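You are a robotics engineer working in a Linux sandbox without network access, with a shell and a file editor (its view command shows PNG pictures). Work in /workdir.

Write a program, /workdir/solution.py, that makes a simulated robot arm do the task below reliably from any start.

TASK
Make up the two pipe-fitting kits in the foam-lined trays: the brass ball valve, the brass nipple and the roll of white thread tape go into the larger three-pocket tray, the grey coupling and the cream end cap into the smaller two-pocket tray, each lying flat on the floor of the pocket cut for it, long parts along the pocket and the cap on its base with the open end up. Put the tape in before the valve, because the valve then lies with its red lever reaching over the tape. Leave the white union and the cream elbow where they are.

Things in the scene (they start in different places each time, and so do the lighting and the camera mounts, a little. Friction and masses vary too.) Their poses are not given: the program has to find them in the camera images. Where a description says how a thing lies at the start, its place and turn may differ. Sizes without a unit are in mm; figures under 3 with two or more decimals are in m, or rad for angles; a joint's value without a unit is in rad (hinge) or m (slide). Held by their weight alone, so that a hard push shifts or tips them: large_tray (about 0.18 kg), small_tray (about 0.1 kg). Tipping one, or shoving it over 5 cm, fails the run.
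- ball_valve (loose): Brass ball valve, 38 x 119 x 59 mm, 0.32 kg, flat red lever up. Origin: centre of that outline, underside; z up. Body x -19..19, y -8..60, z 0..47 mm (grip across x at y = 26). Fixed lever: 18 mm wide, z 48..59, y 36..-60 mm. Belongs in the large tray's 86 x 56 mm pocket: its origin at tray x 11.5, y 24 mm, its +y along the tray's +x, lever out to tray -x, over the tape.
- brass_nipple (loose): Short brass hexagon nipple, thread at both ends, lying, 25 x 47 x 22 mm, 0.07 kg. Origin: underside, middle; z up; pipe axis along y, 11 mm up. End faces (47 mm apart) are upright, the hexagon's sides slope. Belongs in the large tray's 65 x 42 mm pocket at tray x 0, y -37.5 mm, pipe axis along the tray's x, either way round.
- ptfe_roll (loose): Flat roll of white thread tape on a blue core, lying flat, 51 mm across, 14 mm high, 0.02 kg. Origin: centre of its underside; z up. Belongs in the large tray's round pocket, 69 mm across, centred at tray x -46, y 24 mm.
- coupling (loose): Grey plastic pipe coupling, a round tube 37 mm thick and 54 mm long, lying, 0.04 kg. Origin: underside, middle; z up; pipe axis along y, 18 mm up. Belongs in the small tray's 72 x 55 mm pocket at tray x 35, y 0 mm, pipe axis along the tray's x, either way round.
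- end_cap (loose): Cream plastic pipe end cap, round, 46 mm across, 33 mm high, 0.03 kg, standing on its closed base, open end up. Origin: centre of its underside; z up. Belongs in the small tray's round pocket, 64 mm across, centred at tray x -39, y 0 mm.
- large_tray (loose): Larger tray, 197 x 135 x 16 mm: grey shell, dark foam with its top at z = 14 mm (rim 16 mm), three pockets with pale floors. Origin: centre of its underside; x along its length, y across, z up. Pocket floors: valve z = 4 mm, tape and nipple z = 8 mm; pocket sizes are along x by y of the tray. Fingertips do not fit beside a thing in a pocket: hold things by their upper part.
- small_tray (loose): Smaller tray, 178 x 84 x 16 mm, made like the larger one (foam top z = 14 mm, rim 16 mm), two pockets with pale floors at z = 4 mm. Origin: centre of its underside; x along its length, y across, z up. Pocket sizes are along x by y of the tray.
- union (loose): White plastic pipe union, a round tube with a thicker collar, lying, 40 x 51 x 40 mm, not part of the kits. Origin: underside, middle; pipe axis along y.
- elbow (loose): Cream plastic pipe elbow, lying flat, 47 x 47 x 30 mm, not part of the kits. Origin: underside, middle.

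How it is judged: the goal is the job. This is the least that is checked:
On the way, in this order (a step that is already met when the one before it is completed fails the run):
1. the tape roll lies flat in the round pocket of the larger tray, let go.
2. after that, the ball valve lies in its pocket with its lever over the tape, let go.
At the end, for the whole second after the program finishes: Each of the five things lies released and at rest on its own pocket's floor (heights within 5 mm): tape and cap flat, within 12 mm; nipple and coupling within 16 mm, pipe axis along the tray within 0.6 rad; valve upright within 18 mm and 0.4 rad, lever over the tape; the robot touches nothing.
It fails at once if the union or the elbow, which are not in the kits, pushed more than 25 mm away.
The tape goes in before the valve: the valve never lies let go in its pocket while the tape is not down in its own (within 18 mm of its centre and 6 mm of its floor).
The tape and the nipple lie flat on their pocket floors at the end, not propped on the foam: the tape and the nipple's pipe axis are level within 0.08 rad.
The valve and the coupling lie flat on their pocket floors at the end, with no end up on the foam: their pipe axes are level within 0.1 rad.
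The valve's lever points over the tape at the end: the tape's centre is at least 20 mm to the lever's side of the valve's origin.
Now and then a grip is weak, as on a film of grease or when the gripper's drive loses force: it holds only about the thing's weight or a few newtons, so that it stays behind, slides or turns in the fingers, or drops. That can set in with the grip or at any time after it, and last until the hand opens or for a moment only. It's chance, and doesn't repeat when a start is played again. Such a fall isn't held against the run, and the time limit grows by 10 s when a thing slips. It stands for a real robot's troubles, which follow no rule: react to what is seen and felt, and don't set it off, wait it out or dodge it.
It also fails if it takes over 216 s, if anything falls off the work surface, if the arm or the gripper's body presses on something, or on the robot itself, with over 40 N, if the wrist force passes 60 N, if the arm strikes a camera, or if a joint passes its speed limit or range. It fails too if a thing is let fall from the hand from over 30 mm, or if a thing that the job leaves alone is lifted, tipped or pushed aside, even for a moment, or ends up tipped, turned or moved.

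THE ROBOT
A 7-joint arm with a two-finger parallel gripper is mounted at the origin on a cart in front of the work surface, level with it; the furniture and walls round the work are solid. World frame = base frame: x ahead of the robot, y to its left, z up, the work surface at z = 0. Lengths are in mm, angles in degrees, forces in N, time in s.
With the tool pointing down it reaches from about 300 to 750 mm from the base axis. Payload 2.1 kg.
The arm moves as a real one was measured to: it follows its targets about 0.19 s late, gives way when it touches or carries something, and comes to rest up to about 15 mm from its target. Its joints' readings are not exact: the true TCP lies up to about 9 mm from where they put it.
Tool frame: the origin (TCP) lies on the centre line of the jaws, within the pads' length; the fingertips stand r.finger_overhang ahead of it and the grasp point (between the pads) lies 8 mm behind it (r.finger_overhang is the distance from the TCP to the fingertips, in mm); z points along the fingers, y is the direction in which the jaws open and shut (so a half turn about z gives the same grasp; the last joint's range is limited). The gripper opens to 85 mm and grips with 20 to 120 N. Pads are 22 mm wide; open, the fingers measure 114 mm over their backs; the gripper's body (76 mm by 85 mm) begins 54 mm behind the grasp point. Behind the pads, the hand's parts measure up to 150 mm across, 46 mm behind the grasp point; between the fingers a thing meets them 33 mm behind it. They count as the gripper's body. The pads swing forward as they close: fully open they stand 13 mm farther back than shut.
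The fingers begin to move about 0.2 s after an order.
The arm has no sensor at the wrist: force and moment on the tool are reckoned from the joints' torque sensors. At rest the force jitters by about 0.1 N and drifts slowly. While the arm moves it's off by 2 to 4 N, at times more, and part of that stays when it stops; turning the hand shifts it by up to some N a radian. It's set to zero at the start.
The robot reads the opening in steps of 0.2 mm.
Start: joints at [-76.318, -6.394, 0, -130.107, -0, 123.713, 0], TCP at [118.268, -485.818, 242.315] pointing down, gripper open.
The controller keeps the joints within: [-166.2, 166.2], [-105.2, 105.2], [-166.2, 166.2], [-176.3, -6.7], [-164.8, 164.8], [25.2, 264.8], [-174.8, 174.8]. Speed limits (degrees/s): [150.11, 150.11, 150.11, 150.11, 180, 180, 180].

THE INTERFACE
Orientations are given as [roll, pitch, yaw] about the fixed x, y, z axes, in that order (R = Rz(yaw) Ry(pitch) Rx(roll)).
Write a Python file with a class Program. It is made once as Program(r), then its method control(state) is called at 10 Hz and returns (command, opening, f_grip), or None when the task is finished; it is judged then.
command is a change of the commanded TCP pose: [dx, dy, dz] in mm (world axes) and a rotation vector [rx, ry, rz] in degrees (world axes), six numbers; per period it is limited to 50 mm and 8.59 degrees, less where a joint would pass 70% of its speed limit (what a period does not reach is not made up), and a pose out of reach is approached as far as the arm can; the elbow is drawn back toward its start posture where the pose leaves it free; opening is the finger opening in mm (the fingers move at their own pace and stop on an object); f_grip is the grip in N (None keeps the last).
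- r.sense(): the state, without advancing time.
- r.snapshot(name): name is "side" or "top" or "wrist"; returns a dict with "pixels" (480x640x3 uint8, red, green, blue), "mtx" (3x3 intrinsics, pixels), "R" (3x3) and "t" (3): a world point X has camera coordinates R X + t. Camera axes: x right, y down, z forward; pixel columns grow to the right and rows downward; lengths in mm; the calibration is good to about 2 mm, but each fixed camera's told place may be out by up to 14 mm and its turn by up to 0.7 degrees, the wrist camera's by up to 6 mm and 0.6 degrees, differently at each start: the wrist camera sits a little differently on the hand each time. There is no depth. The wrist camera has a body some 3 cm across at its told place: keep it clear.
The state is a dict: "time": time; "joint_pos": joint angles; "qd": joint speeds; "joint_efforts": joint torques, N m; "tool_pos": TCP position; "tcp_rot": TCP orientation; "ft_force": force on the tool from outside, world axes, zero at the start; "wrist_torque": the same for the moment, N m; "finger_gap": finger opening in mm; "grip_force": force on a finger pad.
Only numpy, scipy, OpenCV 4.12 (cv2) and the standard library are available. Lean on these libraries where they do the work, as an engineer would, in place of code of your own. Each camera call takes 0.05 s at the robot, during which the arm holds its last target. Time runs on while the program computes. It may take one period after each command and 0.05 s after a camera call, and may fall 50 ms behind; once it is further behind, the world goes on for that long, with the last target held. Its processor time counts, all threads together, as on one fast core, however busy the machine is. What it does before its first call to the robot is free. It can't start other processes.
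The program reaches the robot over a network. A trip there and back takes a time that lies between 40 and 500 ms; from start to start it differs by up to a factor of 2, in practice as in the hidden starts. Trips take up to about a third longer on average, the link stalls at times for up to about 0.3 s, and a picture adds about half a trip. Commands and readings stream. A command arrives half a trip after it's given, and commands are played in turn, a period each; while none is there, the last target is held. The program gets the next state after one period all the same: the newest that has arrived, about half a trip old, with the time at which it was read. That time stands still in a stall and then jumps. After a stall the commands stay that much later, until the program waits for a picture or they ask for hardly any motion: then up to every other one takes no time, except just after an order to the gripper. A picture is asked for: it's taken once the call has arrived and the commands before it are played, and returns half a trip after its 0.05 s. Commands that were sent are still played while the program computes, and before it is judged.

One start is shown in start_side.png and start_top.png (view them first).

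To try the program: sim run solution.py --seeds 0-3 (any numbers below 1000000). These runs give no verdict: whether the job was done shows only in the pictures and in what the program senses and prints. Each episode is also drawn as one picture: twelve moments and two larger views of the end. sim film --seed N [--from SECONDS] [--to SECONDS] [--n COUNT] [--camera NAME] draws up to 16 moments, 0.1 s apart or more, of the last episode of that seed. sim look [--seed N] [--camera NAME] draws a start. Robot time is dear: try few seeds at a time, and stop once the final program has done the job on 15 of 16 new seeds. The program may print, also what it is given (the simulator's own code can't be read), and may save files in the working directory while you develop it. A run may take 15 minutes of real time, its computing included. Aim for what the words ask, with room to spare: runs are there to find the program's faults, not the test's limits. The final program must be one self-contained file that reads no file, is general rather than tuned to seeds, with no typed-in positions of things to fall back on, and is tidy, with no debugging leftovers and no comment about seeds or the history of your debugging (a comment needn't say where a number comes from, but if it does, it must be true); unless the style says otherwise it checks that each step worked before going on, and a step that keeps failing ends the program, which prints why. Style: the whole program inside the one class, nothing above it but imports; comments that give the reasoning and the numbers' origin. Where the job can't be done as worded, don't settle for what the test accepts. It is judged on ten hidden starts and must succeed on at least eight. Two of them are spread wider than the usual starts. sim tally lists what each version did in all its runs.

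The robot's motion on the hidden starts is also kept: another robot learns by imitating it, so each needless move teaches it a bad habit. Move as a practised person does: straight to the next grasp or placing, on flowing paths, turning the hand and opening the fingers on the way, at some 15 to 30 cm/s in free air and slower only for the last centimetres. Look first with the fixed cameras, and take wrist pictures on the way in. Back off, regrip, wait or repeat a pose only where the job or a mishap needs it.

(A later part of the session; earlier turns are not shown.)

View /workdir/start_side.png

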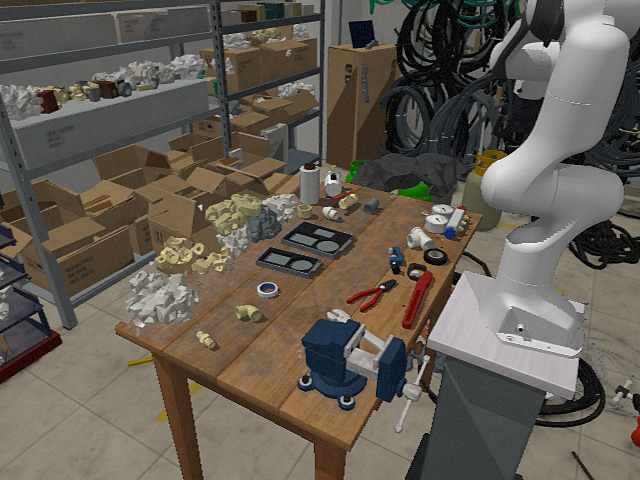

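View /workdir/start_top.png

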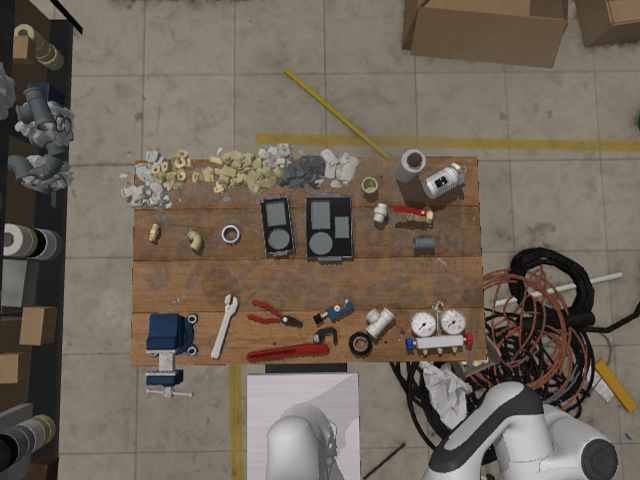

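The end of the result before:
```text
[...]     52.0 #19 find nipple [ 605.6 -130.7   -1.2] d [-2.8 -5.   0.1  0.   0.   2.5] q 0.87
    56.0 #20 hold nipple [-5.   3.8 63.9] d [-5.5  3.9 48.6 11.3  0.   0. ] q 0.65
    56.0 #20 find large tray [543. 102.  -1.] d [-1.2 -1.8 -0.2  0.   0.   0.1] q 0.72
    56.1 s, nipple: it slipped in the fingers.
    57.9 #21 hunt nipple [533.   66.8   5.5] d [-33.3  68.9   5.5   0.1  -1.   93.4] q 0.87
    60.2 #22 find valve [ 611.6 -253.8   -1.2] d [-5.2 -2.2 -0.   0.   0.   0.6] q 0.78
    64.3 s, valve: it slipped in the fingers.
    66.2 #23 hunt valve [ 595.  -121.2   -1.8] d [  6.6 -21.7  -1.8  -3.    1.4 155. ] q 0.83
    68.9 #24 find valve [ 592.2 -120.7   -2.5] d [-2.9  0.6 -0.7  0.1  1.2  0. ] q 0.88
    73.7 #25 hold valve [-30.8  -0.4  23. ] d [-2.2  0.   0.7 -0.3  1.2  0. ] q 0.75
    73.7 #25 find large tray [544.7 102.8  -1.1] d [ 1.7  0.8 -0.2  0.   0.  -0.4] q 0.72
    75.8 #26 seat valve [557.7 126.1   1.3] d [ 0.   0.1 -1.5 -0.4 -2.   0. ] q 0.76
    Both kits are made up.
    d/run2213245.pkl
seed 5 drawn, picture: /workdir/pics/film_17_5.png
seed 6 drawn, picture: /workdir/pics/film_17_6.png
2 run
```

```bash
cd /workdir && cat -n solution.py | sed -n 1,520p
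```

```bash
cd /workdir && cat -n solution.py | sed -n 520,1000p; cat dev.py drop.py show.py ed.py lg.py
```

```text
     1	import itertools
     2	from types import SimpleNamespace
     3	
     4	import cv2
     5	import numpy as np
     6	from scipy.optimize import least_squares
     7	from scipy.spatial.transform import Rotation
     8	
     9	
    10	class Program:
    11	    """Makes up the two pipe-fitting kits.
    12	
    13	    One top picture finds everything to within 3 cm and settles the order of the parts and the turn
    14	    of the hand. Each part then takes three wrist pictures: on the way in to it, on the way in to its
    15	    pocket (which also shows how it sits in the fingers) and as it is let go. Things are measured by
    16	    fitting the outline of their known shape to the picture, and the wrist camera is calibrated on
    17	    the fingertips, so the errors of the cameras' mounts and of the joint readings drop out.
    18	
    19	    The job is a generator that yields one command per period. Poses are 4 x 4 matrices, a target for
    20	    the hand is [x, y, z, yaw, pitch], lengths are in mm and angles in degrees.
    21	    """
    22	
    23	    class Mishap(Exception):
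    24	        """A step did not work: the part is looked for again and taken anew."""
    25	
    26	    # From the task's description, in each part's own frame:
    27	    #   width   across the jaws
    28	    #   centre  the point that is brought between the pads
    29	    #   tips    height of the fingertips over the underside: no less than the pocket's depth, since
    30	    #           they do not fit in beside the part
    31	    #   jaws    hand's yaw less the part's, None for round parts. The nipple is held by its upright
    32	    #           end faces, because its sloping hexagon would roll.
    33	    #   seat    the part's origin in its tray's frame
    34	    PARTS = {
    35	        "tape": SimpleNamespace(width=51, centre=(0, 0, 7), tips=6, jaws=None, force=40, mass=0.02,
    36	                                tray="large tray", seat=(-46, 24, 8)),
    37	        "valve": SimpleNamespace(width=38, centre=(0, 26, 17), tips=13, jaws=90, force=90, mass=0.32,
    38	                                 tray="large tray", seat=(11.5, 24, 4)),
    39	        "nipple": SimpleNamespace(width=47, centre=(0, 0, 11), tips=7, jaws=0, force=50, mass=0.07,
    40	                                  tray="large tray", seat=(0, -37.5, 8)),
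    41	        "coupling": SimpleNamespace(width=37, centre=(0, 0, 18), tips=12, jaws=90, force=40, mass=0.04,
    42	                                    tray="small tray", seat=(35, 0, 4)),
    43	        "cap": SimpleNamespace(width=46, centre=(0, 0, 17), tips=15, jaws=None, force=40, mass=0.03,
    44	                               tray="small tray", seat=(-39, 0, 4)),
    45	    }
    46	    TRAYS = ("large tray", "small tray")
    47	    FOAM = 14  # height of the trays' foam
    48	    SPARE = 22  # opening beyond a part's width: 11 mm a side against some 3 mm of error
    49	    WRIST = 163  # the last joint ends at 174.8; the rest is for the elbow's swing and late corrections
    50	    TRIES = 7  # per part: standing an upturned cap on its base takes three of them
    51	
    52	    # The arm's links (modified Denavit-Hartenberg a, d, alpha) and last joint to TCP. They reproduce
    53	    # the robot's own TCP readings.
    54	    LINKS = ((0, 333, 0), (0, 0, -90), (0, 316, 90), (82.5, 0, 90), (-82.5, 384, -90), (0, 0, 90), (88, 0, 90))
    55	    TOOL = 269.4
    56	    # The arm hangs on its target by springs and dampers (per joint, and at the tool) and is held back
    57	    # by dry friction and a steady torque. SI units, fitted to recorded motion of this arm.
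    58	    SPRING = np.array([128, 60, 229, 25, 203, 79, 68.0]), np.repeat([299, 3.0], 3)
    59	    DAMPER = np.array([18.2, 10.9, 27.7, 7.9, 18.6, 9.7, 8.6]), np.repeat([22, 0.7], 3)
    60	    FRICTION = np.array([0.94, 1.46, 1.37, 0.77, 4.3, 1.81, 1.15])
    61	    BIAS = np.array([0.34, 1.07, -1.26, -0.59, 0.88, 0.24, -0.1])
    62	
    63	    def __init__(self, r):
    64	        self.r = r
    65	        self.models = self.build_models()
    66	        self.job = self.work()
    67	        self.opening, self.force = 85.0, 40.0
    68	        self.held, self.held_width, self.in_hand = None, 0, None
    69	        self.last_seen = None  # where the part in work was last known to be
    70	        self.told, self.sure = {}, set()  # poses by the top camera; the things it saw clearly
    71	        self.at = {}  # poses by the wrist camera
    72	        self.fallen = set()  # parts that have been disturbed and may no longer lie flat on the bench
    73	        self.heights, self.offsets, self.mounts = [], [], []  # what the wrist pictures say about calibration
    74	        self.lean, self.joint_step, self.pace = np.zeros(7), np.zeros(7), np.zeros(5)
    75	
    76	    def control(self, state):
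    77	        self.state = state
    78	        return next(self.job, None)
    79	
    80	    # ---------------------------------------------------------------- the job
    81	
    82	    def work(self):
    83	        self.look_around()
    84	        missing = [name for name in self.TRAYS if name not in self.sure]
    85	        missing += [name for name in self.PARTS if name not in self.told]
    86	        if missing:
    87	            print(f"Stopping: the top camera does not find the {missing[0]}.")
    88	            return
    89	        for name, *yaws in self.plan():
    90	            if not (yield from self.put_away(name, *yaws)):
    91	                print(f"Stopping: the {name} could not be put in its pocket.")
    92	                return
    93	        yield from self.travel(np.r_[self.ref[:2], 110, self.ref[3], 0], 110)
    94	        print("Both kits are made up.")
    95	
    96	    def put_away(self, name, pick_yaw, place_yaw):
    97	        """Bring one part into its pocket, starting afresh after each mishap. True once it is seen there."""
    98	        self.last_seen = self.centre(name, self.where(name))
    99	        for attempt in range(self.TRIES):
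   100	            try:
   101	                if attempt or name not in self.sure:
   102	                    if not (yield from self.find_again(name)):
   103	                        print(f"The {name} is nowhere to be seen.")
   104	                        return False
   105	                    if self.seated(name):
   106	                        return True
   107	                    if self.tipped(name):
   108	                        yield from self.stand_up(name)
   109	                        continue
   110	                    options = self.grasps(name)
   111	                    cost = options[:, 2] + self.crowding(name, options[:, 0], self.PARTS)
   112	                    pick_yaw, place_yaw = options[np.argmin(cost + np.abs(options[:, 0] - self.ref[3]) / 50), :2]
   113	                yield from self.pick(name, pick_yaw)
   114	                yield from self.place(name, place_yaw)
   115	                return True
   116	            except self.Mishap as mishap:
   117	                print(f"{self.state['time']:.1f} s, {name}: {mishap}.")
   118	                yield from self.recover()
   119	        return False
   120	
   121	    def pick(self, name, yaw):
   122	        part = self.PARTS[name]
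   123	        spot = self.centre(name, self.where(name))
   124	        crowded = self.crowding(name, [yaw], self.told)[0] > 0
   125	        # From here the whole part is in the picture and the open fingers clear everything.
   126	        height = self.ground(spot) + (125 if name == "valve" else 105)
   127	        yield from self.travel(np.r_[spot[:2], height, yaw, 0], height, part.width + self.SPARE - 8 * crowded)
   128	        T = self.locate(self.wrist_view(), name)
   129	        spot = self.centre(name, T)
   130	        if part.jaws is not None:
   131	            yaw += self.wrap(self.heading(T) + part.jaws - yaw, 180)
   132	        tips = spot[2] - part.centre[2] + part.tips
   133	        tips = max(tips, self.ground(spot) + (self.FOAM + 1 if self.on_tray(spot) else 4))
   134	        goal = np.r_[spot[:2], tips + self.overhang(part.width), self.within_wrist(spot, yaw, 2), 0]
   135	        yield from self.grasp(name, goal, part.width)
   136	
   137	    def grasp(self, name, goal, width):
   138	        yield from self.descend(goal)
   139	        if not (yield from self.arrive(7)):
   140	            self.fallen.add(name)
   141	            raise self.Mishap("the fingers did not get down beside it")
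   142	        # The fingers start after 0.2 s and need as long again. Orders and moves are played in turn, so
   143	        # the lift can follow at once; step() checks the opening from then on.
   144	        self.opening, self.force = 0.0, self.PARTS[name].force
   145	        yield from self.hold(5)
   146	        self.in_hand = np.linalg.inv(self.tool()) @ self.at[name]
   147	        self.in_hand[1, 3] -= self.centre(name, self.in_hand)[1]  # the jaws centre it
   148	        self.held, self.held_width = name, width
   149	
   150	    def place(self, name, yaw):
   151	        part = self.PARTS[name]
   152	        goal = self.placing(name, yaw)
   153	        # Carry low, so that a slip is a short fall: 17 mm over the other things, which stand up to
   154	        # 41 mm high, or over the valve (up to 63 mm) if that is near the way.
   155	        way = np.linspace(self.ref[:2], goal[:2], 20)
   156	        near_valve = name != "valve" and np.linalg.norm(way - self.where("valve")[:2, 3], axis=1).min() < 120
   157	        height = goal[2] - part.seat[2] + (80 if near_valve else 58)
   158	        for _ in range(3):
   159	            yield from self.travel(np.r_[goal[:2], height, goal[3], 0], height)
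   160	            view = self.wrist_view()
   161	            self.check_hold(view, name)
   162	            self.locate(view, part.tray)
   163	            yield from self.descend(self.placing(name, yaw))
   164	            if (yield from self.arrive(4)):
   165	                break
   166	        else:
   167	            raise self.Mishap("it does not go down into its pocket")
   168	        # Open only a little, to keep clear of the neighbours; the picture fills the wait for the fingers.
   169	        self.held, self.opening = None, part.width + 10.0
   170	        yield from self.hold(3)
   171	        self.check_seat(self.wrist_view(), name)
   172	
   173	    def placing(self, name, yaw):
   174	        """The hand's target that lays the held part level on the middle of its pocket's floor."""
   175	        part, seat = self.PARTS[name], self.seat(name)
   176	        # Undo a swing about the jaws' axis by tilting the hand. Under 6 degrees the part settles by
   177	        # itself, and for the nipple such a swing is only a turn about its own axis.
   178	        pitch = np.degrees(np.arctan2(-self.in_hand[0, 2], -self.in_hand[2, 2]))
   179	        pitch = 0 if abs(pitch) < 6 or name == "nipple" else np.clip(pitch, -35, 35)
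   180	        if part.jaws is not None:
   181	            yaw += self.wrap(self.heading(seat) - self.heading(self.hand([0, 0, 0, yaw, pitch]) @ self.in_hand), 180)
   182	        yaw = self.within_wrist(seat[:2, 3], yaw, 5)
   183	        position = self.centre(name, seat) - self.centre(name, self.hand([0, 0, 0, yaw, pitch]) @ self.in_hand)
   184	        foam = seat[2, 3] - part.seat[2] + self.FOAM
   185	        position[2] = max(position[2], foam + 0.5 + self.tip_depth(part.width, pitch))
   186	        return np.r_[position, yaw, pitch]
   187	
   188	    def seated(self, name):
   189	        """Whether the part lies in its pocket: 9 mm of room each way, and on the foam it is 6 mm higher."""
   190	        off = np.linalg.inv(self.seat(name)) @ self.at[name]
   191	        shift = self.centre(name, off) - self.PARTS[name].centre
   192	        period = self.models[name].period
   193	        slope = np.degrees(np.arcsin(min(1, abs(off[2, 1]) if period else np.hypot(*off[:2, 2]))))
   194	        return (np.hypot(*shift[:2]) < (12 if period else 10) and abs(shift[2]) < 4 and slope < 6
   195	                and not self.tipped(name) and (not period or abs(self.wrap(self.heading(off), period)) < 18))
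   196	
   197	    # ---------------------------------------------------------------- planning
   198	
   199	    def plan(self):
   200	        """The quickest order and turns of the hand, as (part, yaw to pick, yaw to place)."""
   201	        grasps = {name: self.grasps(name) for name in self.PARTS}
   202	        in_way = {(name, other): self.crowding(name, grasps[name][:, 0], [other])
   203	                  for name, other in itertools.permutations(self.PARTS, 2)}
   204	        best_cost, best = np.inf, None
   205	        for order in itertools.permutations(self.PARTS):
   206	            # The thin tape waits until the bench's height has been measured, and the coupling is not
   207	            # last because it may roll for a moment.
   208	            if order.index("tape") > order.index("valve") or order[0] == "tape" or order[-1] == "coupling":
   209	                continue
   210	            place, yaws, costs, paths = self.ref[:3], self.ref[3:4], np.zeros(1), [[]]
   211	            for i, name in enumerate(order):
   212	                options = grasps[name]
   213	                total = (costs[:, None] + options[:, 2] + sum(in_way[name, other] for other in order[i + 1:])
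   214	                         + self.leg(place, self.where(name)[:3, 3], options[:, 0] - yaws[:, None]))
   215	                paths = [paths[k] + [(name, *option[:2])] for k, option in zip(total.argmin(axis=0), options)]
   216	                place, yaws, costs = self.seat(name)[:3, 3], options[:, 1], total.min(axis=0)
   217	            if costs.min() < best_cost:
   218	                best_cost, best = costs.min(), paths[costs.argmin()]
   219	        return best
   220	
   221	    def grasps(self, name):
   222	        """Rows of (yaw to pick, yaw to place, cost in seconds) that the last joint can reach."""
   223	        part, T = self.PARTS[name], self.where(name)
   224	        start, end = self.centre(name, T), self.centre(name, self.seat(name))
   225	        along = self.heading(self.where(part.tray))
   226	        options = []
   227	        if part.jaws is None:
   228	            for yaw in np.arange(-180, 181, 15.0):
   229	                # The cap is set down with the jaws across its tray, away from the coupling.
   230	                askew = self.wrap(yaw - along, 180)
   231	                options.append((yaw, yaw - askew + np.clip(askew, -35, 35) if name == "cap" else yaw, 0))
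   232	        else:
   233	            period = self.models[name].period
   234	            for half, turns in itertools.product(range(-2, 3), repeat=2):
   235	                # A valve that must be turned right round can need a little more than the last joint
   236	                # has; its ball can be gripped askew.
< truncated lines 237-288 >
...the points at which the first top picture shows tools or heaps."""
   289	        seen = np.c_[spots[:, :2] - self.top_offset(spots[0]), np.full(len(spots), 15)]
   290	        return self.sample(self.clutter_map, self.project(self.top.P, seen)[None]).mean()
   291	
   292	    def within_wrist(self, place, yaw, more=0):
   293	        """The nearest yaw that the last joint allows; that joint stands at the arm's bearing less the yaw."""
   294	        return np.clip(yaw, self.bearing(place) - self.WRIST - more, self.bearing(place) + self.WRIST + more)
   295	
   296	    # ---------------------------------------------------------------- where things are
   297	
   298	    def look_around(self):
   299	        self.top = self.make_view(self.r.snapshot("top"))
   300	        # With the arm at rest, a wrist picture tells where the camera is said to sit on the hand.
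   301	        shot = self.r.snapshot("wrist")
   302	        self.state = self.r.sense()
   303	        self.sent = self.tool()
   304	        self.mount = self.frame(shot["R"], shot["t"]) @ self.sent
   305	        self.q = np.array(self.state["joint_pos"], float)
   306	        self.ref = np.r_[self.sent[:3, 3], self.heading(self.sent), 0]
   307	        self.survey(self.top)
   308	        self.clutter_map = np.float32(1 - self.top.colour["wood"])
   309	        for name, T in self.told.items():
   310	            self.blank(self.clutter_map, self.top.P @ T, self.models[name], 2)
   311	
   312	    def survey(self, view):
   313	        """Find every thing in the top picture.
   314	
   315	        The union and the elbow are looked for too, so that they claim their own places and are not
   316	        taken for parts of the same colour. The best matches claim theirs first.
   317	        """
   318	        for group in (["large tray"], ["small tray"], ["valve", "tape"], ["coupling", "union", "cap", "elbow", "nipple"]):
   319	            taken = self.footprints(self.sure)
   320	            found = []
   321	            for name in group:
   322	                model, tray = self.models[name], name in self.TRAYS
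   323	                yaws = np.arange(0, model.period or 1, 6 if tray else 10 if name == "valve" else 20)
   324	                # The window is the part of the bench that the arm reaches with its tool down.
   325	                for T, peak in self.search(view, model, (545, 0), (210, 360 if tray else 490), yaws,
   326	                                           5 if tray else 2.5, 2 if tray else 6, taken):
   327	                    T, edge = self.fit(view, model, T, [10, 10, 0, 0, 0, 10 * bool(model.period)], (3, 2), 1.5)
   328	                    out_of_reach = max(0, np.hypot(*T[:2, 3]) - 730) / 150
   329	                    found.append((peak + edge - out_of_reach, name, T))
   330	            for score, name, T in sorted(found, key=lambda match: -match[0]):
   331	                if name not in self.told and self.room([T[:2, 3]], self.footprints(self.sure)) > 3:
   332	                    self.told[name] = T
   333	                    # Things in the open score 1 to 1.8. Fittings of the same colour in the heaps reach
   334	                    # about 1, but nothing else looks like the trays, the red lever or the blue core.
   335	                    if score > (0.65 if name in self.TRAYS + ("valve", "tape") else 1.1):
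   336	                        self.sure.add(name)
   337	
   338	    def where(self, name):
   339	        """The best known pose: by the wrist camera, else by the top camera with its error taken off."""
   340	        if name in self.at:
   341	            return self.at[name]
   342	        T = self.told[name].copy()
   343	        T[:2, 3] += self.top_offset(T[:2, 3])
   344	        T[2, 3] = self.ground(T[:2, 3])
   345	        return T
   346	
   347	    def top_offset(self, place):
   348	        """The top camera's error near a place, from the things that both cameras have seen."""
   349	        if not self.offsets:
   350	            return np.zeros(2)
   351	        places, shifts = np.array(self.offsets).transpose(1, 0, 2)
   352	        return np.average(shifts, 0, 1 / (100 + np.linalg.norm(places - place[:2], axis=1)) ** 2)
   353	
   354	    def ground(self, place):
   355	        """The bench's height in the arm's own readings: nominally 0 +- 5, measured nearby counts most."""
   356	        weights = [1 / (error ** 2 + (0.006 * np.linalg.norm(at - place[:2])) ** 2) for at, _, error in self.heights]
   357	        return np.average([0] + [z for _, z, _ in self.heights], weights=[1 / 25] + weights)
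   358	
   359	    def seat(self, name):
   360	        part = self.PARTS[name]
   361	        return self.where(part.tray) @ self.pose(*part.seat, -90)
   362	
   363	    def centre(self, name, T):
   364	        return self.apply(T, self.PARTS[name].centre)
   365	
   366	    def wrist_view(self):
   367	        """A wrist picture, with the camera's place corrected and the fingers masked out."""
   368	        shot = self.r.snapshot("wrist")
   369	        self.state = self.r.sense()
   370	        view = self.make_view(shot)
   371	        view.tool = np.linalg.inv(self.frame(shot["R"], shot["t"])) @ self.mount
   372	        view.P = shot["mtx"] @ self.mount[:3]
   373	        fingers = self.finger_model(self.state["finger_gap"])
   374	        if len(self.mounts) < 3 and not self.held and self.ref[2] > 80:
   375	            # Where the empty fingertips appear shows how far (up to 6 mm) the camera is off its told place.
   376	            span = np.arange(-8, 8.1, 0.8)
   377	            T = self.scan(view, fingers, [np.eye(4)], self.box(span, span, [-5, -2.5, 0, 2.5, 5]))
   378	            self.mounts.append(self.fit(view, fingers, T, [3, 3, 3, 0, 0, 0.5], (7, 4, 2), 3.0))
   379	        view.P = view.P @ max(self.mounts, key=lambda mount: mount[1])[0]
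   380	        self.blank(view.clear, view.P, fingers, 2)
   381	        view.P = view.P @ np.linalg.inv(view.tool)
   382	        return view
   383	
   384	    def locate(self, view, name):
   385	        """Measure a thing near its expected pose in a wrist picture, and keep the result."""
   386	        model, expected, tray = self.models[name], self.where(name), name in self.TRAYS
   387	        turns = [0] if not model.period else [-1.5, 0, 1.5] if tray else range(-12, 13, 4)
   388	        turn = 5 * bool(model.period)
   389	        # The top camera is out by up to 30 mm until the first wrist picture has shown by how much.
   390	        for half in (12, 30) if name in self.at else (24, 44) if self.offsets else (44,):
   391	            span = np.arange(-half, half + 1, 2.0)
   392	            T = self.scan(view, model, [expected @ self.pose(yaw=t) for t in turns], self.box(span, span, [0]))
   393	            if name in self.fallen:
   394	                T, quality = self.fit(view, model, T, [5, 5, 6, 3, 3, 5], soft=self.on_tray(T[:2, 3]))
   395	            else:
   396	                # Its apparent size gives its distance, and so the bench's height: to 1 or 2 mm.
   397	                sized, quality = self.fit(view, model, T, [5, 5, 6, 0, 0, turn])
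   398	                if quality > 0.6:
   399	                    self.heights.append((T[:2, 3], sized[2, 3], 1.2 if tray else 2.0))
   400	                    T, eye = sized, self.eye(view.P)
   401	                    T[:3, 3] = eye + (T[:3, 3] - eye) * (self.ground(T[:2, 3]) - eye[2]) / (T[2, 3] - eye[2])
   402	                T, quality = self.fit(view, model, T, [5, 5, 0, 0, 0, turn], (6, 3, 2))
   403	            if quality > 0.45:
   404	                break
   405	        # A thing that is half hidden in a heap still shows 0.4 of its outline.
   406	        if quality < 0.3:
   407	            if name in self.at and name not in self.fallen:
   408	                return expected  # a tall heap blocks the view, and nothing has touched it since it was measured
   409	            raise self.Mishap(f"the {name} is not where it was expected")
   410	        if name not in self.at:
   411	            self.offsets.append((self.told[name][:2, 3], (T - self.told[name])[:2, 3]))
   412	        self.at[name] = T
   413	        return T
   414	
   415	    def check_hold(self, view, name):
   416	        """Measure how the part sits in the fingers, where a weak grip lets it slide or swing."""
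   417	        part, model = self.PARTS[name], self.models[name]
   418	        hand = SimpleNamespace(**{**vars(view), "P": view.P @ view.tool})
   419	        valve = name == "valve"  # held by its ball, it can also roll and turn
   420	        spread = [4, 1, 2, 1 + 3 * valve, 4 * (name != "nipple"), 3 * valve]
   421	        T, quality = self.fit(hand, model, self.in_hand, spread, soft=True)
   422	        if quality < 0.62:
   423	            rolls = range(-18, 19, 9) if valve else [0]
   424	            swings = [0] if name == "nipple" else range(-48, 49, 8)
   425	            turned = [self.turned(self.in_hand, part.centre, [roll, swing, 0]) for roll in rolls for swing in swings]
   426	            other = self.scan(hand, model, turned, self.box(np.arange(-18, 19, 1.5), [0], np.arange(-3, 13, 3)))
   427	            other, rival = self.fit(hand, model, other, spread, soft=True)
   428	            if rival > quality + 0.05:
   429	                T, quality = other, rival
   430	        if quality > 0.35:
   431	            self.in_hand = T
   432	        self.blank(view.clear, hand.P @ self.in_hand, model, 6)
   433	        return quality
   434	
   435	    def check_seat(self, view, name):
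   436	        """See the part lie in its pocket: where the hand left it, or where it has settled since."""
   437	        left = view.tool @ self.in_hand
   438	        settled = self.pose(*left[:2, 3], self.seat(name)[2, 3], self.heading(left))
   439	        for start in (left, settled):
   440	            self.at[name], quality = self.fit(view, self.models[name], start, [4, 4, 2, 2, 2, 3], soft=True)
   441	            if quality > 0.35 and self.seated(name):
   442	                return quality
   443	        self.fallen.add(name)
   444	        raise self.Mishap("it is not seen lying in its pocket")
   445	
   446	    # ---------------------------------------------------------------- mishaps
   447	
   448	    def recover(self):
   449	        """Come to a stop, and if something is still in the fingers put it down on the bench."""
   450	        name, self.held = self.held, None
   451	        for _ in range(4):
   452	            yield from self.step(self.ref + 0.6 * self.pace * [1, 1, 0, 1, 0])
   453	        if name is None:
   454	            return
   455	        self.fallen.add(name)
   456	        for _ in range(8):  # time for empty fingers to shut, even with the link stalled
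   457	            if self.state["finger_gap"] < 3:
   458	                return
   459	            yield from self.hold(1)
   460	        self.last_seen = spot = self.free_spot(name)
   461	        yield from self.travel(np.r_[spot, 125, self.within_wrist(spot, self.ref[3]), 0], 125)
   462	        yield from self.descend(np.r_[spot, 70, self.ref[3:]])
   463	        # How far it hangs down is unknown, so feel for the bench: at 2 cm/s the link's delay lets the
   464	        # arm press with some 20 N at most.
   465	        free = self.state["ft_force"][2]
   466	        lowest = self.ground(spot) + self.PARTS[name].tips + self.overhang(self.held_width)
   467	        while self.ref[2] > lowest and self.state["ft_force"][2] < free + 7:
   468	            yield from self.step(self.ref - [0, 0, 2, 0, 0])
   469	        self.opening = self.held_width + 14.0
   470	        yield from self.hold(5)
   471	
   472	    def free_spot(self, name):
   473	        """A bare place on the bench within easy reach, roomy and not far from the hand."""
   474	        outlines = self.footprints(other for other in self.told if other != name)
   475	        around = self.drum(80, [0], sides=12)
   476	        return max((spot for spot in self.box(np.arange(420, 581, 40), np.arange(-360, 361, 40), [0])),
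   477	                   key=lambda spot: min(self.room([spot], outlines), 120) - 300 * self.clutter(spot + around)
   478	                   - 0.08 * np.linalg.norm(spot[:2] - self.ref[:2]))[:2]
   479	
   480	    def find_again(self, name):
   481	        """Look for a part that is not where it should be. True if it was found."""
   482	        best = yield from self.look_for(name, self.last_seen, self.ref[3] if name in self.fallen else None)
   483	        if best[0] < 0.45:
   484	            if name in self.fallen:
   485	                # It has rolled out of the wrist camera's sight: draw back and ask the top camera.
   486	                yield from self.travel(np.r_[330, 0, 220, self.within_wrist([330, 0], self.ref[3]), 0], 220)
   487	                guesses = self.guesses(self.make_view(self.r.snapshot("top")), name, (545, 0), (230, 490))
   488	                spots = [self.centre(name, T)[:2] for T, _ in sorted(guesses, key=lambda guess: -guess[1])[:2]]
   489	                spots = [spot + self.top_offset(spot) for spot in spots] + [self.last_seen]
   490	            else:
   491	                # It is hidden from above, so look along the heaps at the far edge of the arm's reach.
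   492	                bearings = np.radians([-15, 0, 15, 30])
   493	                spots = sorted(690 * np.c_[np.cos(bearings), np.sin(bearings)], key=lambda spot: abs(spot[1] - self.ref[1]))
   494	                spots = [spot for spot in spots if np.linalg.norm(spot - self.ref[:2]) > 70]
   495	            for spot in spots:
   496	                best = max(best, (yield from self.look_for(name, spot)), key=lambda match: match[0])
   497	                if best[0] >= 0.45:
   498	                    break
   499	        if best[0] < 0.3:
   500	            return False
   501	        self.at[name] = best[1]
   502	        self.last_seen = self.centre(name, best[1])
   503	        return True
   504	
   505	    def look_for(self, name, spot, yaw=None):
   506	        """From higher up, search 12 cm round a spot. Gives the best (score, pose).
   507	
   508	        Unless a yaw is given, the camera is on the robot's side of the hand, away from the heaps.
   509	        """
   510	        spot = spot[:2] * min(1, 730 / np.linalg.norm(spot[:2]))
   511	        yaw = self.bearing(spot) if yaw is None else self.within_wrist(spot, yaw)
   512	        yield from self.travel(np.r_[spot, 155, yaw, 0], max(155, self.ref[2]), 85.0)
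   513	        return self.hunt(self.wrist_view(), name, spot)
   514	
   515	    def hunt(self, view, name, spot):
   516	        model, tray = self.models[name], self.PARTS[name].tray
   517	        if self.room([spot], self.footprints([tray])) < -15:
   518	            try:
   519	                self.locate(view, tray)  # the part may have dropped straight into its pocket
   520	            except self.Mishap:
```

```text
   520	            except self.Mishap:
   521	                pass
   522	        fallen = name in self.fallen
   523	        near = self.box(np.arange(-6, 7, 2), np.arange(-6, 7, 2), [-5, 0, 5] if fallen else [0])
   524	        starts = [self.scan(view, model, [self.turned(T, self.PARTS[name].centre, [0, 0, turn]) for turn in (-4, 0, 4)], near)
   525	                  for T, _ in self.guesses(view, name, spot, (120, 120), self.eye(view.P))]
   526	        if name != "valve":
   527	            # Against a heap or a pocket of its own colour only its edges give a part away.
   528	            span = np.arange(-110, 111, 2.5)
   529	            starts.append(self.scan(view, model, [self.pose(*spot, self.ground(spot), yaw)
   530	                                                  for yaw in np.arange(0, model.period or 1, 12)], self.box(span, span, [0])))
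   531	        best = (0, None)
   532	        for T in starts:
   533	            soft = self.on_tray(T[:2, 3]) and name in ("tape", "coupling")
   534	            T, _ = self.fit(view, model, T, [6, 6, 6 * fallen, 5 * fallen, 5 * fallen, 6], soft=soft)
   535	            if name == "cap":
   536	                # Its outline is much the same either way up; the shaded inside shows the open end.
   537	                outer, inner = (self.support(view, SimpleNamespace(layers=[layer]), T, least=0.7) for layer in model.layers)
   538	                score = 0.85 * outer + (0.35 * inner if T[2, 2] > 0.7 else 0.03)
   539	            else:
   540	                score = self.support(view, model, T, soft=soft, least=0.7)
   541	            middle = self.centre(name, T)
   542	            resting = -7 < self.apply(T, self.corners(model))[:, 2].min() - self.ground(spot) < 25
   543	            if score > best[0] and resting and np.hypot(*middle[:2]) < 765 and self.room([middle], self.others(name)) > 0:
   544	                best = (score, T)
   545	        return best
   546	
   547	    def others(self, name):
   548	        """Outlines of the other loose things whose places are certain."""
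   549	        return self.footprints((self.sure | set(self.at)) - {name, *self.TRAYS})
   550	
   551	    def guesses(self, view, name, spot, half, eye=None):
   552	        """Rough (pose, score) of a part, for each way in which it can lie after a fall."""
   553	        part, model = self.PARTS[name], self.models[name]
   554	        stances = [[0, 0, 0]]
   555	        if name in self.fallen:
   556	            # The valve comes to rest on a flat of its hexagons or on its lever.
   557	            stances += {"valve": [[0, roll, 0] for roll in (-100, -55, 65, 110)], "cap": [[90, 0, 0], [180, 0, 0]]}.get(name, [])
   558	        found = []
   559	        for stance in stances:
   560	            S = self.turned(np.eye(4), part.centre, stance)
   561	            S[:3, 3] -= np.r_[self.centre(name, S)[:2], self.apply(S, self.corners(model))[:, 2].min()]
   562	            layers = [SimpleNamespace(colour=layer.colour, hollow=False, pieces=[self.apply(S, p) for p in layer.pieces])
   563	                      for layer in model.layers]
   564	            lying = SimpleNamespace(layers=layers, level=22 if any(stance) else model.level)
   565	            period = 360 if stance[0] == 90 else model.period
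   566	            floor = self.ground(spot) + 6 * (name in self.fallen)  # between the bench and the foam
   567	            found += [(T @ S, peak) for T, peak in self.search(view, lying, spot, half, np.arange(0, period or 1, 12),
   568	                                                               2.5, 3, self.others(name), floor, eye)]
   569	        return found
   570	
   571	    def tipped(self, name):
   572	        """Whether a part lies too far over to right itself. Only the valve and the cap are tall enough."""
   573	        T = self.at[name]
   574	        over = {"valve": np.arctan2(abs(T[2, 0]), T[2, 2]), "cap": np.arccos(np.clip(T[2, 2], -1, 1))}.get(name, 0)
   575	        return np.degrees(over) > 28
   576	
   577	    def stand_up(self, name):
   578	        """Turn a tipped part upright and leave it on a free spot.
   579	
   580	        The jaws close along the axis of that turn. The hand leans half the turn one way to take the
   581	        part and the other half the other way to set it down, 48 degrees at most to keep its body off
   582	        the bench. If it has no room to lean, the part is only moved to where there is.
   583	        """
   584	        T = self.at[name]
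   585	        up, middle = T[:3, 2], self.centre(name, T)
   586	        if name == "valve":
   587	            width, yaws = 67, self.heading(T) + np.arange(-360, 361, 180)  # by its end faces
   588	        elif up[2] < -0.9:
   589	            width, yaws = 46, np.arange(-180, 181, 30.0)
   590	        else:
   591	            width, yaws = 46, self.bearing(up) + np.arange(-360, 361, 180)
   592	        options = []
   593	        for yaw in yaws[np.abs(self.within_wrist(middle, yaws, 5) - yaws) < 0.01]:
   594	            ahead = self.pose(yaw=yaw)[:3, 0]
   595	            lean = np.clip(np.degrees(np.arctan2(up @ ahead, up[2])) / 2, -48, 48)
   596	            # A positive lean keeps the camera on the high side.
   597	            cost = abs(yaw - self.ref[3]) / 90 + 3 * (lean < 0) + self.crowding(name, [yaw], self.told)[0] / 10
   598	            options.append((not self.can_lean(name, np.r_[middle, yaw, lean]), cost, yaw, lean))
   599	        cramped, _, yaw, lean = min(options)
   600	        pitch = 0 if cramped else lean
   601	
   602	        yield from self.travel(np.r_[middle[:2], 120, yaw, 0], max(120, self.ref[2]), min(85.0, width + self.SPARE))
   603	        middle = self.centre(name, self.locate(self.wrist_view(), name))
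   604	        goal = np.r_[middle - self.hand([0, 0, 0, yaw, pitch])[:3, 2] * (self.overhang(width) - 9), yaw, pitch]
   605	        below = self.ground(middle) + (self.FOAM + 3 if self.on_tray(middle) else 4)
   606	        goal[2] = max(goal[2], below + self.tip_depth(width, pitch))
   607	        yield from self.grasp(name, goal, width)
   608	
   609	        spot = self.free_spot(name)
   610	        yaws = sorted(self.within_wrist(spot, yaw + np.arange(-180, 181, 30), -25), key=lambda other: abs(other - yaw))
   611	        needed = lean if cramped else -lean
   612	        yaw = next((other for other in yaws if self.can_lean(name, np.r_[spot, 20, other, needed])), None)
   613	        if yaw is None:
   614	            raise self.Mishap("there is no room to stand it up")
   615	        # High enough for the valve's lever to swing clear of the other things.
   616	        yield from self.travel(np.r_[spot, 115, yaw, -pitch], 115)
   617	        hang = -self.apply(self.hand([0, 0, 0, yaw, -pitch]) @ self.in_hand, self.corners(self.models[name]))[:, 2].min()
   618	        height = self.ground(spot) + max(hang + 1, 3 + self.tip_depth(width, pitch))
   619	        yield from self.descend(np.r_[spot, height, yaw, -pitch])
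   620	        yield from self.arrive(4)
   621	        self.held, self.opening = None, min(85.0, width + self.SPARE)
   622	        self.last_seen = spot
   623	        yield from self.hold(5)
   624	        yield from self.travel(np.r_[spot, 90, self.ref[3:]], 90)
   625	
   626	    def can_lean(self, name, goal):
   627	        """Whether the bench is clear under the leaning hand and the joints reach that pose."""
   628	        under = self.apply(self.pose(*goal[:4]), self.box(np.sign(goal[4]) * np.arange(45, 150, 25), [-45, 0, 45], [0]))
   629	        if self.room(under, self.others(name)) < 5 or self.clutter(under) > 0.3:
   630	            return False
   631	        q = self.q
   632	        for target in np.r_[np.linspace(self.ref, goal, 25), [goal] * 3]:
   633	            q, _ = self.follow(q, self.hand(target))
   634	        low, high = np.array([[-160, -98, -160, -170, -158, 32, -168], [160, 98, 160, -25, 158, 258, 168]])  # limits less a margin
   635	        return bool(np.all((low < q) & (q < high))) and np.abs(self.twist(self.kinematics(q)[0], self.hand(goal))).max() < 1
   636	
   637	    # ---------------------------------------------------------------- motion
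   638	
   639	    def travel(self, goal, height, opening=None):
   640	        """Rise to a height, cross and sink to the goal as one blended move, turning the hand on the way."""
   641	        up = np.eye(5)[2]
   642	        across = (goal - self.ref) * (1 - up)
   643	        rise = max(0, height - self.ref[2])
   644	        lift = int(4 + rise / 22)
   645	        start = round(0.55 * lift) if self.ref[2] < 60 else 0  # clear the neighbours first
   646	        periods = int(5.5 + max(np.linalg.norm(across[:2]) / 28, np.abs(across[3:]).max() / 7.3))  # 28 cm/s, 73 deg/s
   647	        if np.abs(across).max() < 1:
   648	            start, periods = 0, lift
   649	        for command in self.play((0, self.cruise(lift, 4), rise * up), (start, self.cruise(periods, 6), across),
   650	                                 (start, self.cruise(periods, 12), (goal[2] - self.ref[2] - rise) * up)):
   651	            yield command
   652	            if opening is not None and self.ref[2] > 60:
   653	                self.opening = float(opening)
   654	
   655	    def descend(self, goal):
   656	        """Go down to the goal: corrections sideways come first, and the last centimetres are slow."""
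   657	        up = np.eye(5)[2]
   658	        across = (goal - self.ref) * (1 - up)
   659	        periods = int(4 + max(np.linalg.norm(across[:2]) / 10, np.abs(across[3:]).max() / 4))
   660	        count = int(6.5 + abs(self.ref[2] - goal[2]) / 18)
   661	        u = (np.arange(count) + 0.5) / count
   662	        yield from self.play((0, self.cruise(periods, 3), across),
   663	                             (periods - 4, u ** 1.3 * (1 - u) ** 1.7, (goal - self.ref) * up))
   664	
   665	    def arrive(self, above):
   666	        """True once the readings show the hand at its target, or sinking and less than `above` over it.
   667	
   668	        If it comes to rest a little off, that is corrected once. Far off, or high with a part in
   669	        hand, it stands on something.
   670	        """
   671	        goal = self.ref[:3].copy()
   672	        for corrected in (False, True):
   673	            for waited in range(20):
   674	                before = self.state
   675	                yield from self.hold(1)
   676	                error = self.state["tool_pos"] - goal
   677	                lapse = self.state["time"] - before["time"]
   678	                still = np.linalg.norm(self.state["tool_pos"] - before["tool_pos"]) < 4 * lapse
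   679	                if np.hypot(*error[:2]) < 4.5 and -3.5 < error[2] < (3 if still else above):
   680	                    return True
   681	                if still and waited >= 8:  # by now the last command has been there and back
   682	                    break
   683	            if corrected or np.abs(error).max() > 10 or (self.held and error[2] > 4.5):
   684	                return False
   685	            yield from self.play((0, self.cruise(4, 2), np.r_[-error, 0, 0]))
   686	
   687	    @staticmethod
   688	    def cruise(periods, ramp):
   689	        """Relative speed per period: eased in and out over `ramp` periods, steady in between."""
   690	        u = np.arange(periods) + 0.5
   691	        return np.sin(np.pi / 2 * np.minimum(1, np.minimum(u, periods - u) / min(ramp, periods / 2))) ** 1.5
   692	
   693	    def play(self, *strokes):
   694	        """Run overlapping strokes, each given as (first period, relative speeds, change of target)."""
   695	        steps = np.zeros((max(start + len(speeds) for start, speeds, _ in strokes), 5))
   696	        for start, speeds, change in strokes:
   697	            steps[start:start + len(speeds)] += np.outer(speeds / speeds.sum(), change)
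   698	        for target in self.ref + np.cumsum(steps, axis=0):
   699	            yield from self.step(target)
   700	
   701	    def hold(self, periods):
   702	        for _ in range(periods):
   703	            yield from self.step(self.ref)
   704	
   705	    def step(self, target):
   706	        """One period towards the target, led by as much as the arm would otherwise fall short.
   707	
   708	        Feedback over the link is too late for the 9 mm that a pocket leaves, so the springs are
   709	        stretched in advance by the torque that friction, damping and the load will take.
   710	        """
   711	        self.pace, self.ref = target - self.ref, target
   712	        aim = self.hand(target)
   713	        q, J = self.follow(self.q, aim)
   714	        move = q - self.q
   715	        gain, self.joint_step, self.q = move - self.joint_step, move, q
   716	        # Friction opposes each joint's last direction; a reversal is spread over three periods.
   717	        self.lean = np.clip(self.lean + np.clip(20 * move, -0.7, 0.7), -1, 1)
   718	        S = J * np.repeat([np.degrees(0.001), 1], 3)[:, None]  # the Jacobian in SI units
   719	        spring, damper = (np.diag(joints) + S.T * tool @ S for joints, tool in (self.SPRING, self.DAMPER))
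   720	        torque = 0.95 * self.FRICTION * self.lean - self.BIAS + damper @ np.radians(move) / 0.1
   721	        if self.held and target[2] > 40:
   722	            torque += S[2] * 9.81 * self.PARTS[self.held].mass
   723	        # All joints keep the same 0.12 s of lag, so the path stays true; the last term offsets inertia.
   724	        lead = np.degrees(np.linalg.solve(spring, torque)) - 1.2 * move + 0.9 * gain
   725	        command = self.twist(self.sent, self.shifted(aim, J @ lead))
   726	        # Stay inside the limits per period: the robot would drop the excess, here it is sent next time.
   727	        command /= max(1, np.linalg.norm(command[:3]) / 45, np.linalg.norm(command[3:]) / 8.4)
   728	        self.sent = self.shifted(self.sent, command)
   729	        yield command, self.opening, self.force
   730	        if self.held:
   731	            if self.state["finger_gap"] < self.held_width - 10:
   732	                raise self.Mishap("it slipped in the fingers")
   733	            self.last_seen = np.array(self.state["tool_pos"])
   734	
   735	    def follow(self, q, aim):
   736	        """The controller's next joint target and its Jacobian. It draws joints 3 and 5 in by 6.3 % a period."""
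   737	        for pull in (0.063, 0):
   738	            T, J = self.kinematics(q)
   739	            elbow = -pull * q * [0, 0, 1, 0, 1, 0, 0]
   740	            q = q + elbow + np.linalg.pinv(J) @ (self.twist(T, aim) - J @ elbow)
   741	        return q, J
   742	
   743	    def kinematics(self, q):
   744	        """The TCP's pose and its Jacobian per degree."""
   745	        T, frames = np.eye(4), []
   746	        for (a, d, alpha), angle in zip(self.LINKS, q):
   747	            c, s = np.cos(np.radians(alpha)), np.sin(np.radians(alpha))
   748	            T = T @ self.frame([[1, 0, 0], [0, c, -s], [0, s, c]], [a, 0, 0]) @ self.pose(z=d, yaw=angle)
< truncated lines 230-318 >
...37	            rounded = [self.pipe(tip - 6, *[(y, 6) for y in faces]) + [x, 0, 0] for x in (-5, 5)]
   838	            pads.append(np.vstack(rounded + [self.box([-11, 11], faces, [tip - 37])]))
   839	            links.append(self.box([-14, 14], side * (gap / 2 + np.array([8, 15])), [tip - 9, tip - 37]))
   840	            links.append(self.box([-20, 20], side * (gap / 2 + np.array([-1, 45])), [tip - 34, tip - 60]))
   841	        return SimpleNamespace(layers=[SimpleNamespace(colour="finger", pieces=pads, hollow=False),
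   842	                                       SimpleNamespace(colour=None, pieces=links, hollow=False)])
   843	
   844	    @staticmethod
   845	    def corners(model):
   846	        return np.vstack([piece for layer in model.layers for piece in layer.pieces])
   847	
   848	    @staticmethod
   849	    def box(xs, ys, zs):
   850	        """All points of a grid; with two values each, the corners of a box."""
   851	        return np.stack(np.meshgrid(xs, ys, zs, indexing="ij"), axis=-1).reshape(-1, 3).astype(float)
   852	
   853	    @staticmethod
   854	    def drum(radius, zs, x=0.0, y=0.0, sides=40):
   855	        """Corners of an upright cylinder."""
   856	        turn = np.linspace(0, 2 * np.pi, sides, endpoint=False)
   857	        return np.vstack([np.c_[x + radius * np.cos(turn), y + radius * np.sin(turn), np.full(sides, z)] for z in zs])
   858	
   859	    def pipe(self, height, *rings, sides=24):
   860	        """Corners of a body of revolution along y, given as (y, radius) rings."""
   861	        return np.vstack([self.drum(radius, [y], y=height, sides=sides)[:, [0, 2, 1]] for y, radius in rings])
   862	
   863	    # ---------------------------------------------------------------- pictures
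   864	
   865	    def make_view(self, shot):
   866	        image = shot["pixels"].astype(np.float32)
   867	        return SimpleNamespace(image=image, colour=self.colours(image), clear=np.ones(image.shape[:2], np.float32),
   868	                               P=shot["mtx"] @ np.c_[shot["R"], shot["t"]])
   869	
   870	    def colours(self, image):
   871	        """How much each pixel looks like each material, from 0 to 1.
   872	
   873	        Ratios of the channels hardly change in shadow, and taken relative to the bench they hardly
   874	        change with the camera. Measured so as (a, b): wood (1, 1), brass (0.45, 1), cream (0.3, 1),
   875	        white (0.1, 0.1), the grey coupling (-0.2, 0).
   876	        """
   877	        ramp = self.ramp
   878	        red, green, blue = cv2.split(cv2.log(image + 8))
   879	        a, b = red - green, green - blue
   880	        light = cv2.transform(image, np.full((1, 3), 1 / 3))
   881	        few_a, few_b = a[::4, ::4], b[::4, ::4]
   882	        wood = (few_a > 0.15) & (few_a < 0.45) & (few_b > 0.15)
   883	        wood_a, wood_b = (np.median(few_a[wood]), np.median(few_b[wood])) if wood.sum() > 200 else (0.25, 0.33)
   884	        a, b = a / np.float32(wood_a), b / np.float32(wood_b)
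   885	        tinted, hue = ramp(b, 0.2, 0.45), a / np.maximum(b, 0.3)
   886	        if np.mean(wood & (image[::4, ::4, 0] > 245)) > 0.01:
   887	            # Overexposed wood clips its red and turns yellow, but is less green than glaring brass.
   888	            hue = np.maximum(hue, ramp(image[..., 0], 245, 253) * ramp(image[..., 1], 250, 240))
   889	        neutral = ramp(a, 0.65, 0.3) * (1 - tinted)
   890	        return dict(wood=tinted * ramp(hue, 0.55, 0.78) * ramp(a, 2.5, 1.8),
   891	                    yellow=tinted * ramp(hue, 0.78, 0.55),
   892	                    cream=tinted * ramp(hue, 0.6, 0.38),
   893	                    red=ramp(a, 1.8, 3.0),
   894	                    blue=ramp(a + b, -0.5, -1.3) * ramp(light, 15, 30),
   895	                    grey=ramp(a, 0.25, -0.05) * ramp(a + b, -1.3, -0.8) * ramp(light, 25, 45),
   896	                    neutral=neutral,
   897	                    white=neutral * ramp(light, 60, 110),
   898	                    # Rises fast out of the foam's dark, so a pocket's edge outweighs a shadow's.
   899	                    pale=np.clip(1.5 - 90 / (light + 35), 0, 1.1) * (1 - tinted),
   900	                    finger=np.maximum(ramp(light, 60, 35), 0.6 * neutral * ramp(light, 170, 140)),
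   901	                    # Not a material: only its steps count, a fall of a quarter in brightness in full.
   902	                    shade=-4 * green)
   903	
   904	    def search(self, view, model, centre, half, yaws, cell, count, taken, floor=0.0, eye=None):
   905	        """Match a thing's coloured areas anywhere in a window of the bench. Gives the best (pose, score)s.
   906	
   907	        The picture is redrawn as a map with `cell` mm per pixel. A match has the right colour inside
   908	        the outline and lacks it in a 6 mm band around. Without `eye` the thing is drawn from straight above.
   909	        """
   910	        layers = [layer for layer in model.layers if layer.colour != "shade"]
   911	        pad = int((1.25 * np.abs(self.corners(model)[:, :2]).max() + 14) / cell)
   912	        cells = (np.asarray(half) / cell).astype(int) + pad
   913	        corner = np.asarray(centre[:2]) - cells * cell
   914	        warp = view.P @ [[cell, 0, corner[0]], [0, cell, corner[1]], [0, 0, floor + model.level], [0, 0, 1.0]]
   915	        maps = {colour: cv2.warpPerspective((view.colour[colour] - 0.4) * view.clear, warp, tuple((2 * cells + 1).tolist()),
   916	                                            flags=cv2.INTER_LINEAR | cv2.WARP_INVERSE_MAP)
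   917	                for colour in {layer.colour for layer in layers}}
   918	        eye = np.array([0, 0, 1e5]) if eye is None else eye - [centre[0], centre[1], floor]
   919	        band = cv2.getStructuringElement(cv2.MORPH_ELLIPSE, (2 * round(6 / cell) + 1,) * 2)
   920	        scores = []
   921	        for yaw in yaws:
   922	            masks = {colour: np.zeros((2 * pad + 1,) * 2, np.uint8) for colour in maps}
   923	            for layer in layers:
   924	                for piece in layer.pieces[:1] if layer.hollow else layer.pieces:
   925	                    rays = self.apply(self.pose(yaw=yaw), piece) - eye
   926	                    flat = eye[:2] + rays[:, :2] * (model.level - eye[2]) / rays[:, 2:]
   927	                    polygon = cv2.convexHull(np.int32((flat / cell + pad) * 16))
   928	                    for colour, mask in masks.items():
   929	                        if colour == layer.colour or not layer.hollow:
   930	                            cv2.fillConvexPoly(mask, polygon, int(colour == layer.colour), shift=4)
   931	            score = 0
   932	            for colour, mask in masks.items():
   933	                around = cv2.dilate(mask, band) - mask
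   934	                if colour == "blue":  # the tape's core is a ring
   935	                    mask = mask - cv2.erode(mask, band)
   936	                kernel = np.float32(mask / mask.sum() - around / around.sum())
   937	                score = score + cv2.matchTemplate(maps[colour], kernel, cv2.TM_CCORR)
   938	            scores.append(score / len(masks))
   939	        scores = np.array(scores)
   940	        best = scores.max(axis=0)
   941	        for outline in taken:
   942	            cv2.fillConvexPoly(best, np.int32((outline - corner) / cell - pad), -1)
   943	        matches = []
   944	        for _ in range(count):
   945	            _, peak, _, (i, j) = cv2.minMaxLoc(best)
   946	            matches.append((self.pose(*(corner + (np.array([i, j]) + pad) * cell), floor, yaws[scores[:, j, i].argmax()]), peak))
   947	            cv2.circle(best, (i, j), int(20 / cell), -1, -1)
   948	        return matches
   949	
   950	    def scan(self, view, model, poses, shifts):
   951	        """Of all the poses under all the shifts, the one whose unhidden outline lies best on edges."""
   952	        best_score, best = -np.inf, None
   953	        for T in poses:
   954	            score, seen, count = 0, 0, 0
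   955	            for colour, points, normals in self.outline(view.P @ T, model, 8.0):
   956	                h = np.float32(self.apply(view.P @ T, points)) + np.float32(shifts @ view.P[:, :3].T)[:, None]
   957	                uv, probe = h[..., :2] / h[..., 2:], np.float32(3 * normals)
   958	                clear = self.sample(view.clear, uv)
   959	                drop = self.sample(view.colour[colour], uv - probe) - self.sample(view.colour[colour], uv + probe)
   960	                score = score + (np.clip(drop, -1, 1) * clear).sum(axis=1)
   961	                seen, count = seen + clear.sum(axis=1), count + len(points)
   962	            score = score / (seen + 0.25 * count)
   963	            if score.max() > best_score:
   964	                best_score, best = score.max(), self.pose(*shifts[score.argmax()]) @ T
   965	        return best
   966	
   967	    def fit(self, view, model, T, spread, reaches=(12, 6, 2), spacing=4.0, soft=False):
   968	        """Move a model from pose T until its outline lies on the picture's edges. Gives (pose, support).
   969	
   970	        `spread` is the expected error along and about x, y, z (0 holds it), `reaches` how many pixels
   971	        away edges are sought in each round, `spacing` the pixels between points of the outline.
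   972	        """
   973	        spread = np.asarray(spread, float)
   974	        free = spread > 0
   975	
   976	        def moved(x):
   977	            change = np.zeros(6)
   978	            change[free] = x * spread[free]
   979	            return self.shifted(T, change)
   980	
   981	        def misfit(x, points, normals, targets, weights):
   982	            off = np.sum((self.project(view.P @ moved(x), points) - targets) * normals, axis=1)
   983	            return np.r_[off * weights, 0.3 * x]
   984	
   985	        x = np.zeros(free.sum())
   986	        for reach in reaches:
   987	            found, _ = self.edges(view, model, moved(x), reach, spacing, soft)
   988	            found = found[found[:, 7] > 0.2]
   989	            if len(found) < 8:
   990	                break
   991	            x = least_squares(misfit, x, loss="cauchy", f_scale=reach / 4, xtol=1e-2, ftol=1e-3, max_nfev=8,
   992	                              args=(found[:, :3], found[:, 3:5], found[:, 5:7], found[:, 7])).x
   993	        return moved(x), self.support(view, model, moved(x), spacing, soft)
   994	
   995	    def support(self, view, model, T, spacing=4.0, soft=False, least=0.3):
   996	        """Mean contrast along the unhidden outline, up to 1; less if a smaller share than `least` is in view."""
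   997	        found, total = self.edges(view, model, T, 0, spacing, soft)
   998	        return found[:, 7].sum() / max(len(found), least * total, 1)
   999	
  1000	    def edges(self, view, model, T, reach, spacing, soft):
import sys,os,pickle,time,traceback
import numpy as np,cv2
ns={};exec(open('/workdir/solution.py').read(),ns);Base=ns['Program']
np.set_printoptions(precision=1,suppress=True,linewidth=200)
class Rob:
    def __init__(s,r,p): s.r=r;s.p=p;s.finger_overhang=r.finger_overhang
    def sense(s): return s.r.sense()
    def snapshot(s,n):
        im=s.r.snapshot(n);s.p.shots.append((n,im,s.r.sense(),len(s.p.log)));return im
class Program(Base):
    def __init__(s,r):
        s.log=[];s.shots=[];s.notes=[];s.q_=0;Base.__init__(s,Rob(r,s))
    def note(s,w,n,P,T,q,T0):
        print('%.1f'%s.state['time'],'#%d'%(len(s.shots)-1),w,n,T[:3,3],'d',s.twist(T0,T),'q %.2f'%q)
        s.notes.append((w,n,len(s.shots)-1,P,T,q,T0))
    def fit(s,*a,**k):
        s.last=Base.fit(s,*a,**k);return s.last
    def plan(s):
        p=Base.plan(s);print([(n,round(a),round(b)) for n,a,b in p],'unsure',set(s.told)-s.sure);return p
    def locate(s,v,n):
        T0=s.where(n)
        try: return Base.locate(s,v,n)
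        finally: s.note('find',n,v.P,*s.last,T0)
    def check_hold(s,v,n):
        T0=s.in_hand;q=Base.check_hold(s,v,n);s.note('hold',n,v.P@v.tool,s.in_hand,q,T0)
    def check_seat(s,v,n):
        try: Base.check_seat(s,v,n)
        finally: s.note('seat',n,v.P,*s.last,s.seat(n))
    def hunt(s,v,n,spot):
        b=Base.hunt(s,v,n,spot)
        if b[1] is not None: s.note('hunt',n,v.P,b[1],b[0],s.pose(*spot))
        else: print('hunt nothing')
        return b
    def arrive(s,a):
        t=s.state['time'];g=s.ref.copy();ok=yield from Base.arrive(s,a)
        if not ok or s.state['time']-t>.85: print('   arrive',ok,'%.1f s'%(s.state['time']-t),s.state['tool_pos']-g[:3],g)
        return ok
    def control(s,st):
        try: c=Base.control(s,st)
        except BaseException: traceback.print_exc(file=sys.stdout);c=None
        if c is None:
            f='d/run%d.pkl'%(time.time()*10%1e7);print(f)
            pickle.dump(dict(log=s.log,shots=s.shots,notes=s.notes,mounts=s.mounts,told=s.told,sure=s.sure,offsets=s.offsets,heights=s.heights),open(f,'wb'))
        else: s.log.append((st,s.sent.copy(),s.ref.copy(),s.q.copy(),s.lean.copy(),c[1],s.held))
        return c
exec(open('/workdir/dev.py').read())
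Dev=Program
class Program(Dev):
    count={};which=('valve','cap','coupling','tape','nipple')
    def control(s,st):
        c=Dev.control(s,st)
        if c and s.held in s.which:
            n=s.count[s.held]=s.count.get(s.held,0)+1
            if 12<=n<15: return c[0],c[1]+Base.PARTS[s.held].width+12,c[2]
        return c
import sys,pickle,cv2,numpy as np
from solution import Program
p=Program(type('R',(),dict(finger_overhang=11)));d=pickle.load(open(sys.argv[1],'rb'));ims=[]
sel=[int(x) for x in sys.argv[2:]]
for i,(n,im,st,k) in enumerate(d['shots']):
    if i<2 and not sel or sel and i not in sel: continue
    img=im['pixels'][...,::-1].copy()
    for w,nm,j,P,T,q,T0 in d['notes']:
        if j==i:
            for c,pts,_ in p.outline(P@T,p.models[nm],5):
                for u in p.project(P@T,pts): cv2.circle(img,tuple(np.int32(u.round())),1,(0,255,0),-1)
    cv2.putText(img,'%d %.1f'%(i,st['time']),(5,25),0,.9,(255,0,255),2);ims.append(img if sel else cv2.resize(img,(480,360),interpolation=cv2.INTER_AREA))
c=3
ims+=[ims[0]*0]*(c-1)
cv2.imwrite('m.png',np.vstack([np.hstack(ims[i:i+c]) for i in range(0,len(ims)-c+1,c)]))
s=open('solution.py').read()
def rep(a,b,new):
    global s
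    i=s.index(a);j=s.index(b,i) if b else len(s);s=s[:i]+new+s[j:]
def sub(a,b):
    global s
    assert s.count(a)==1,(s.count(a),a)
    s=s.replace(a,b)
def save(): open('solution.py','w').write(s)
import sys,pickle,numpy as np
np.set_printoptions(precision=1,suppress=True,linewidth=220,floatmode='fixed')
d=pickle.load(open(sys.argv[1],'rb'))
for st,sent,ref,q,lean,op,held in d['log']:
    if float(sys.argv[2])<=st['time']<=float(sys.argv[3]): print('%.2f'%st['time'],ref[:4],'e',st['tool_pos']-ref[:3],'dq',q-st['joint_pos'],'lean',lean,'F',st['ft_force'],'%.0f %.1f %.0f'%(op,st['finger_gap'],st['grip_force']))
```

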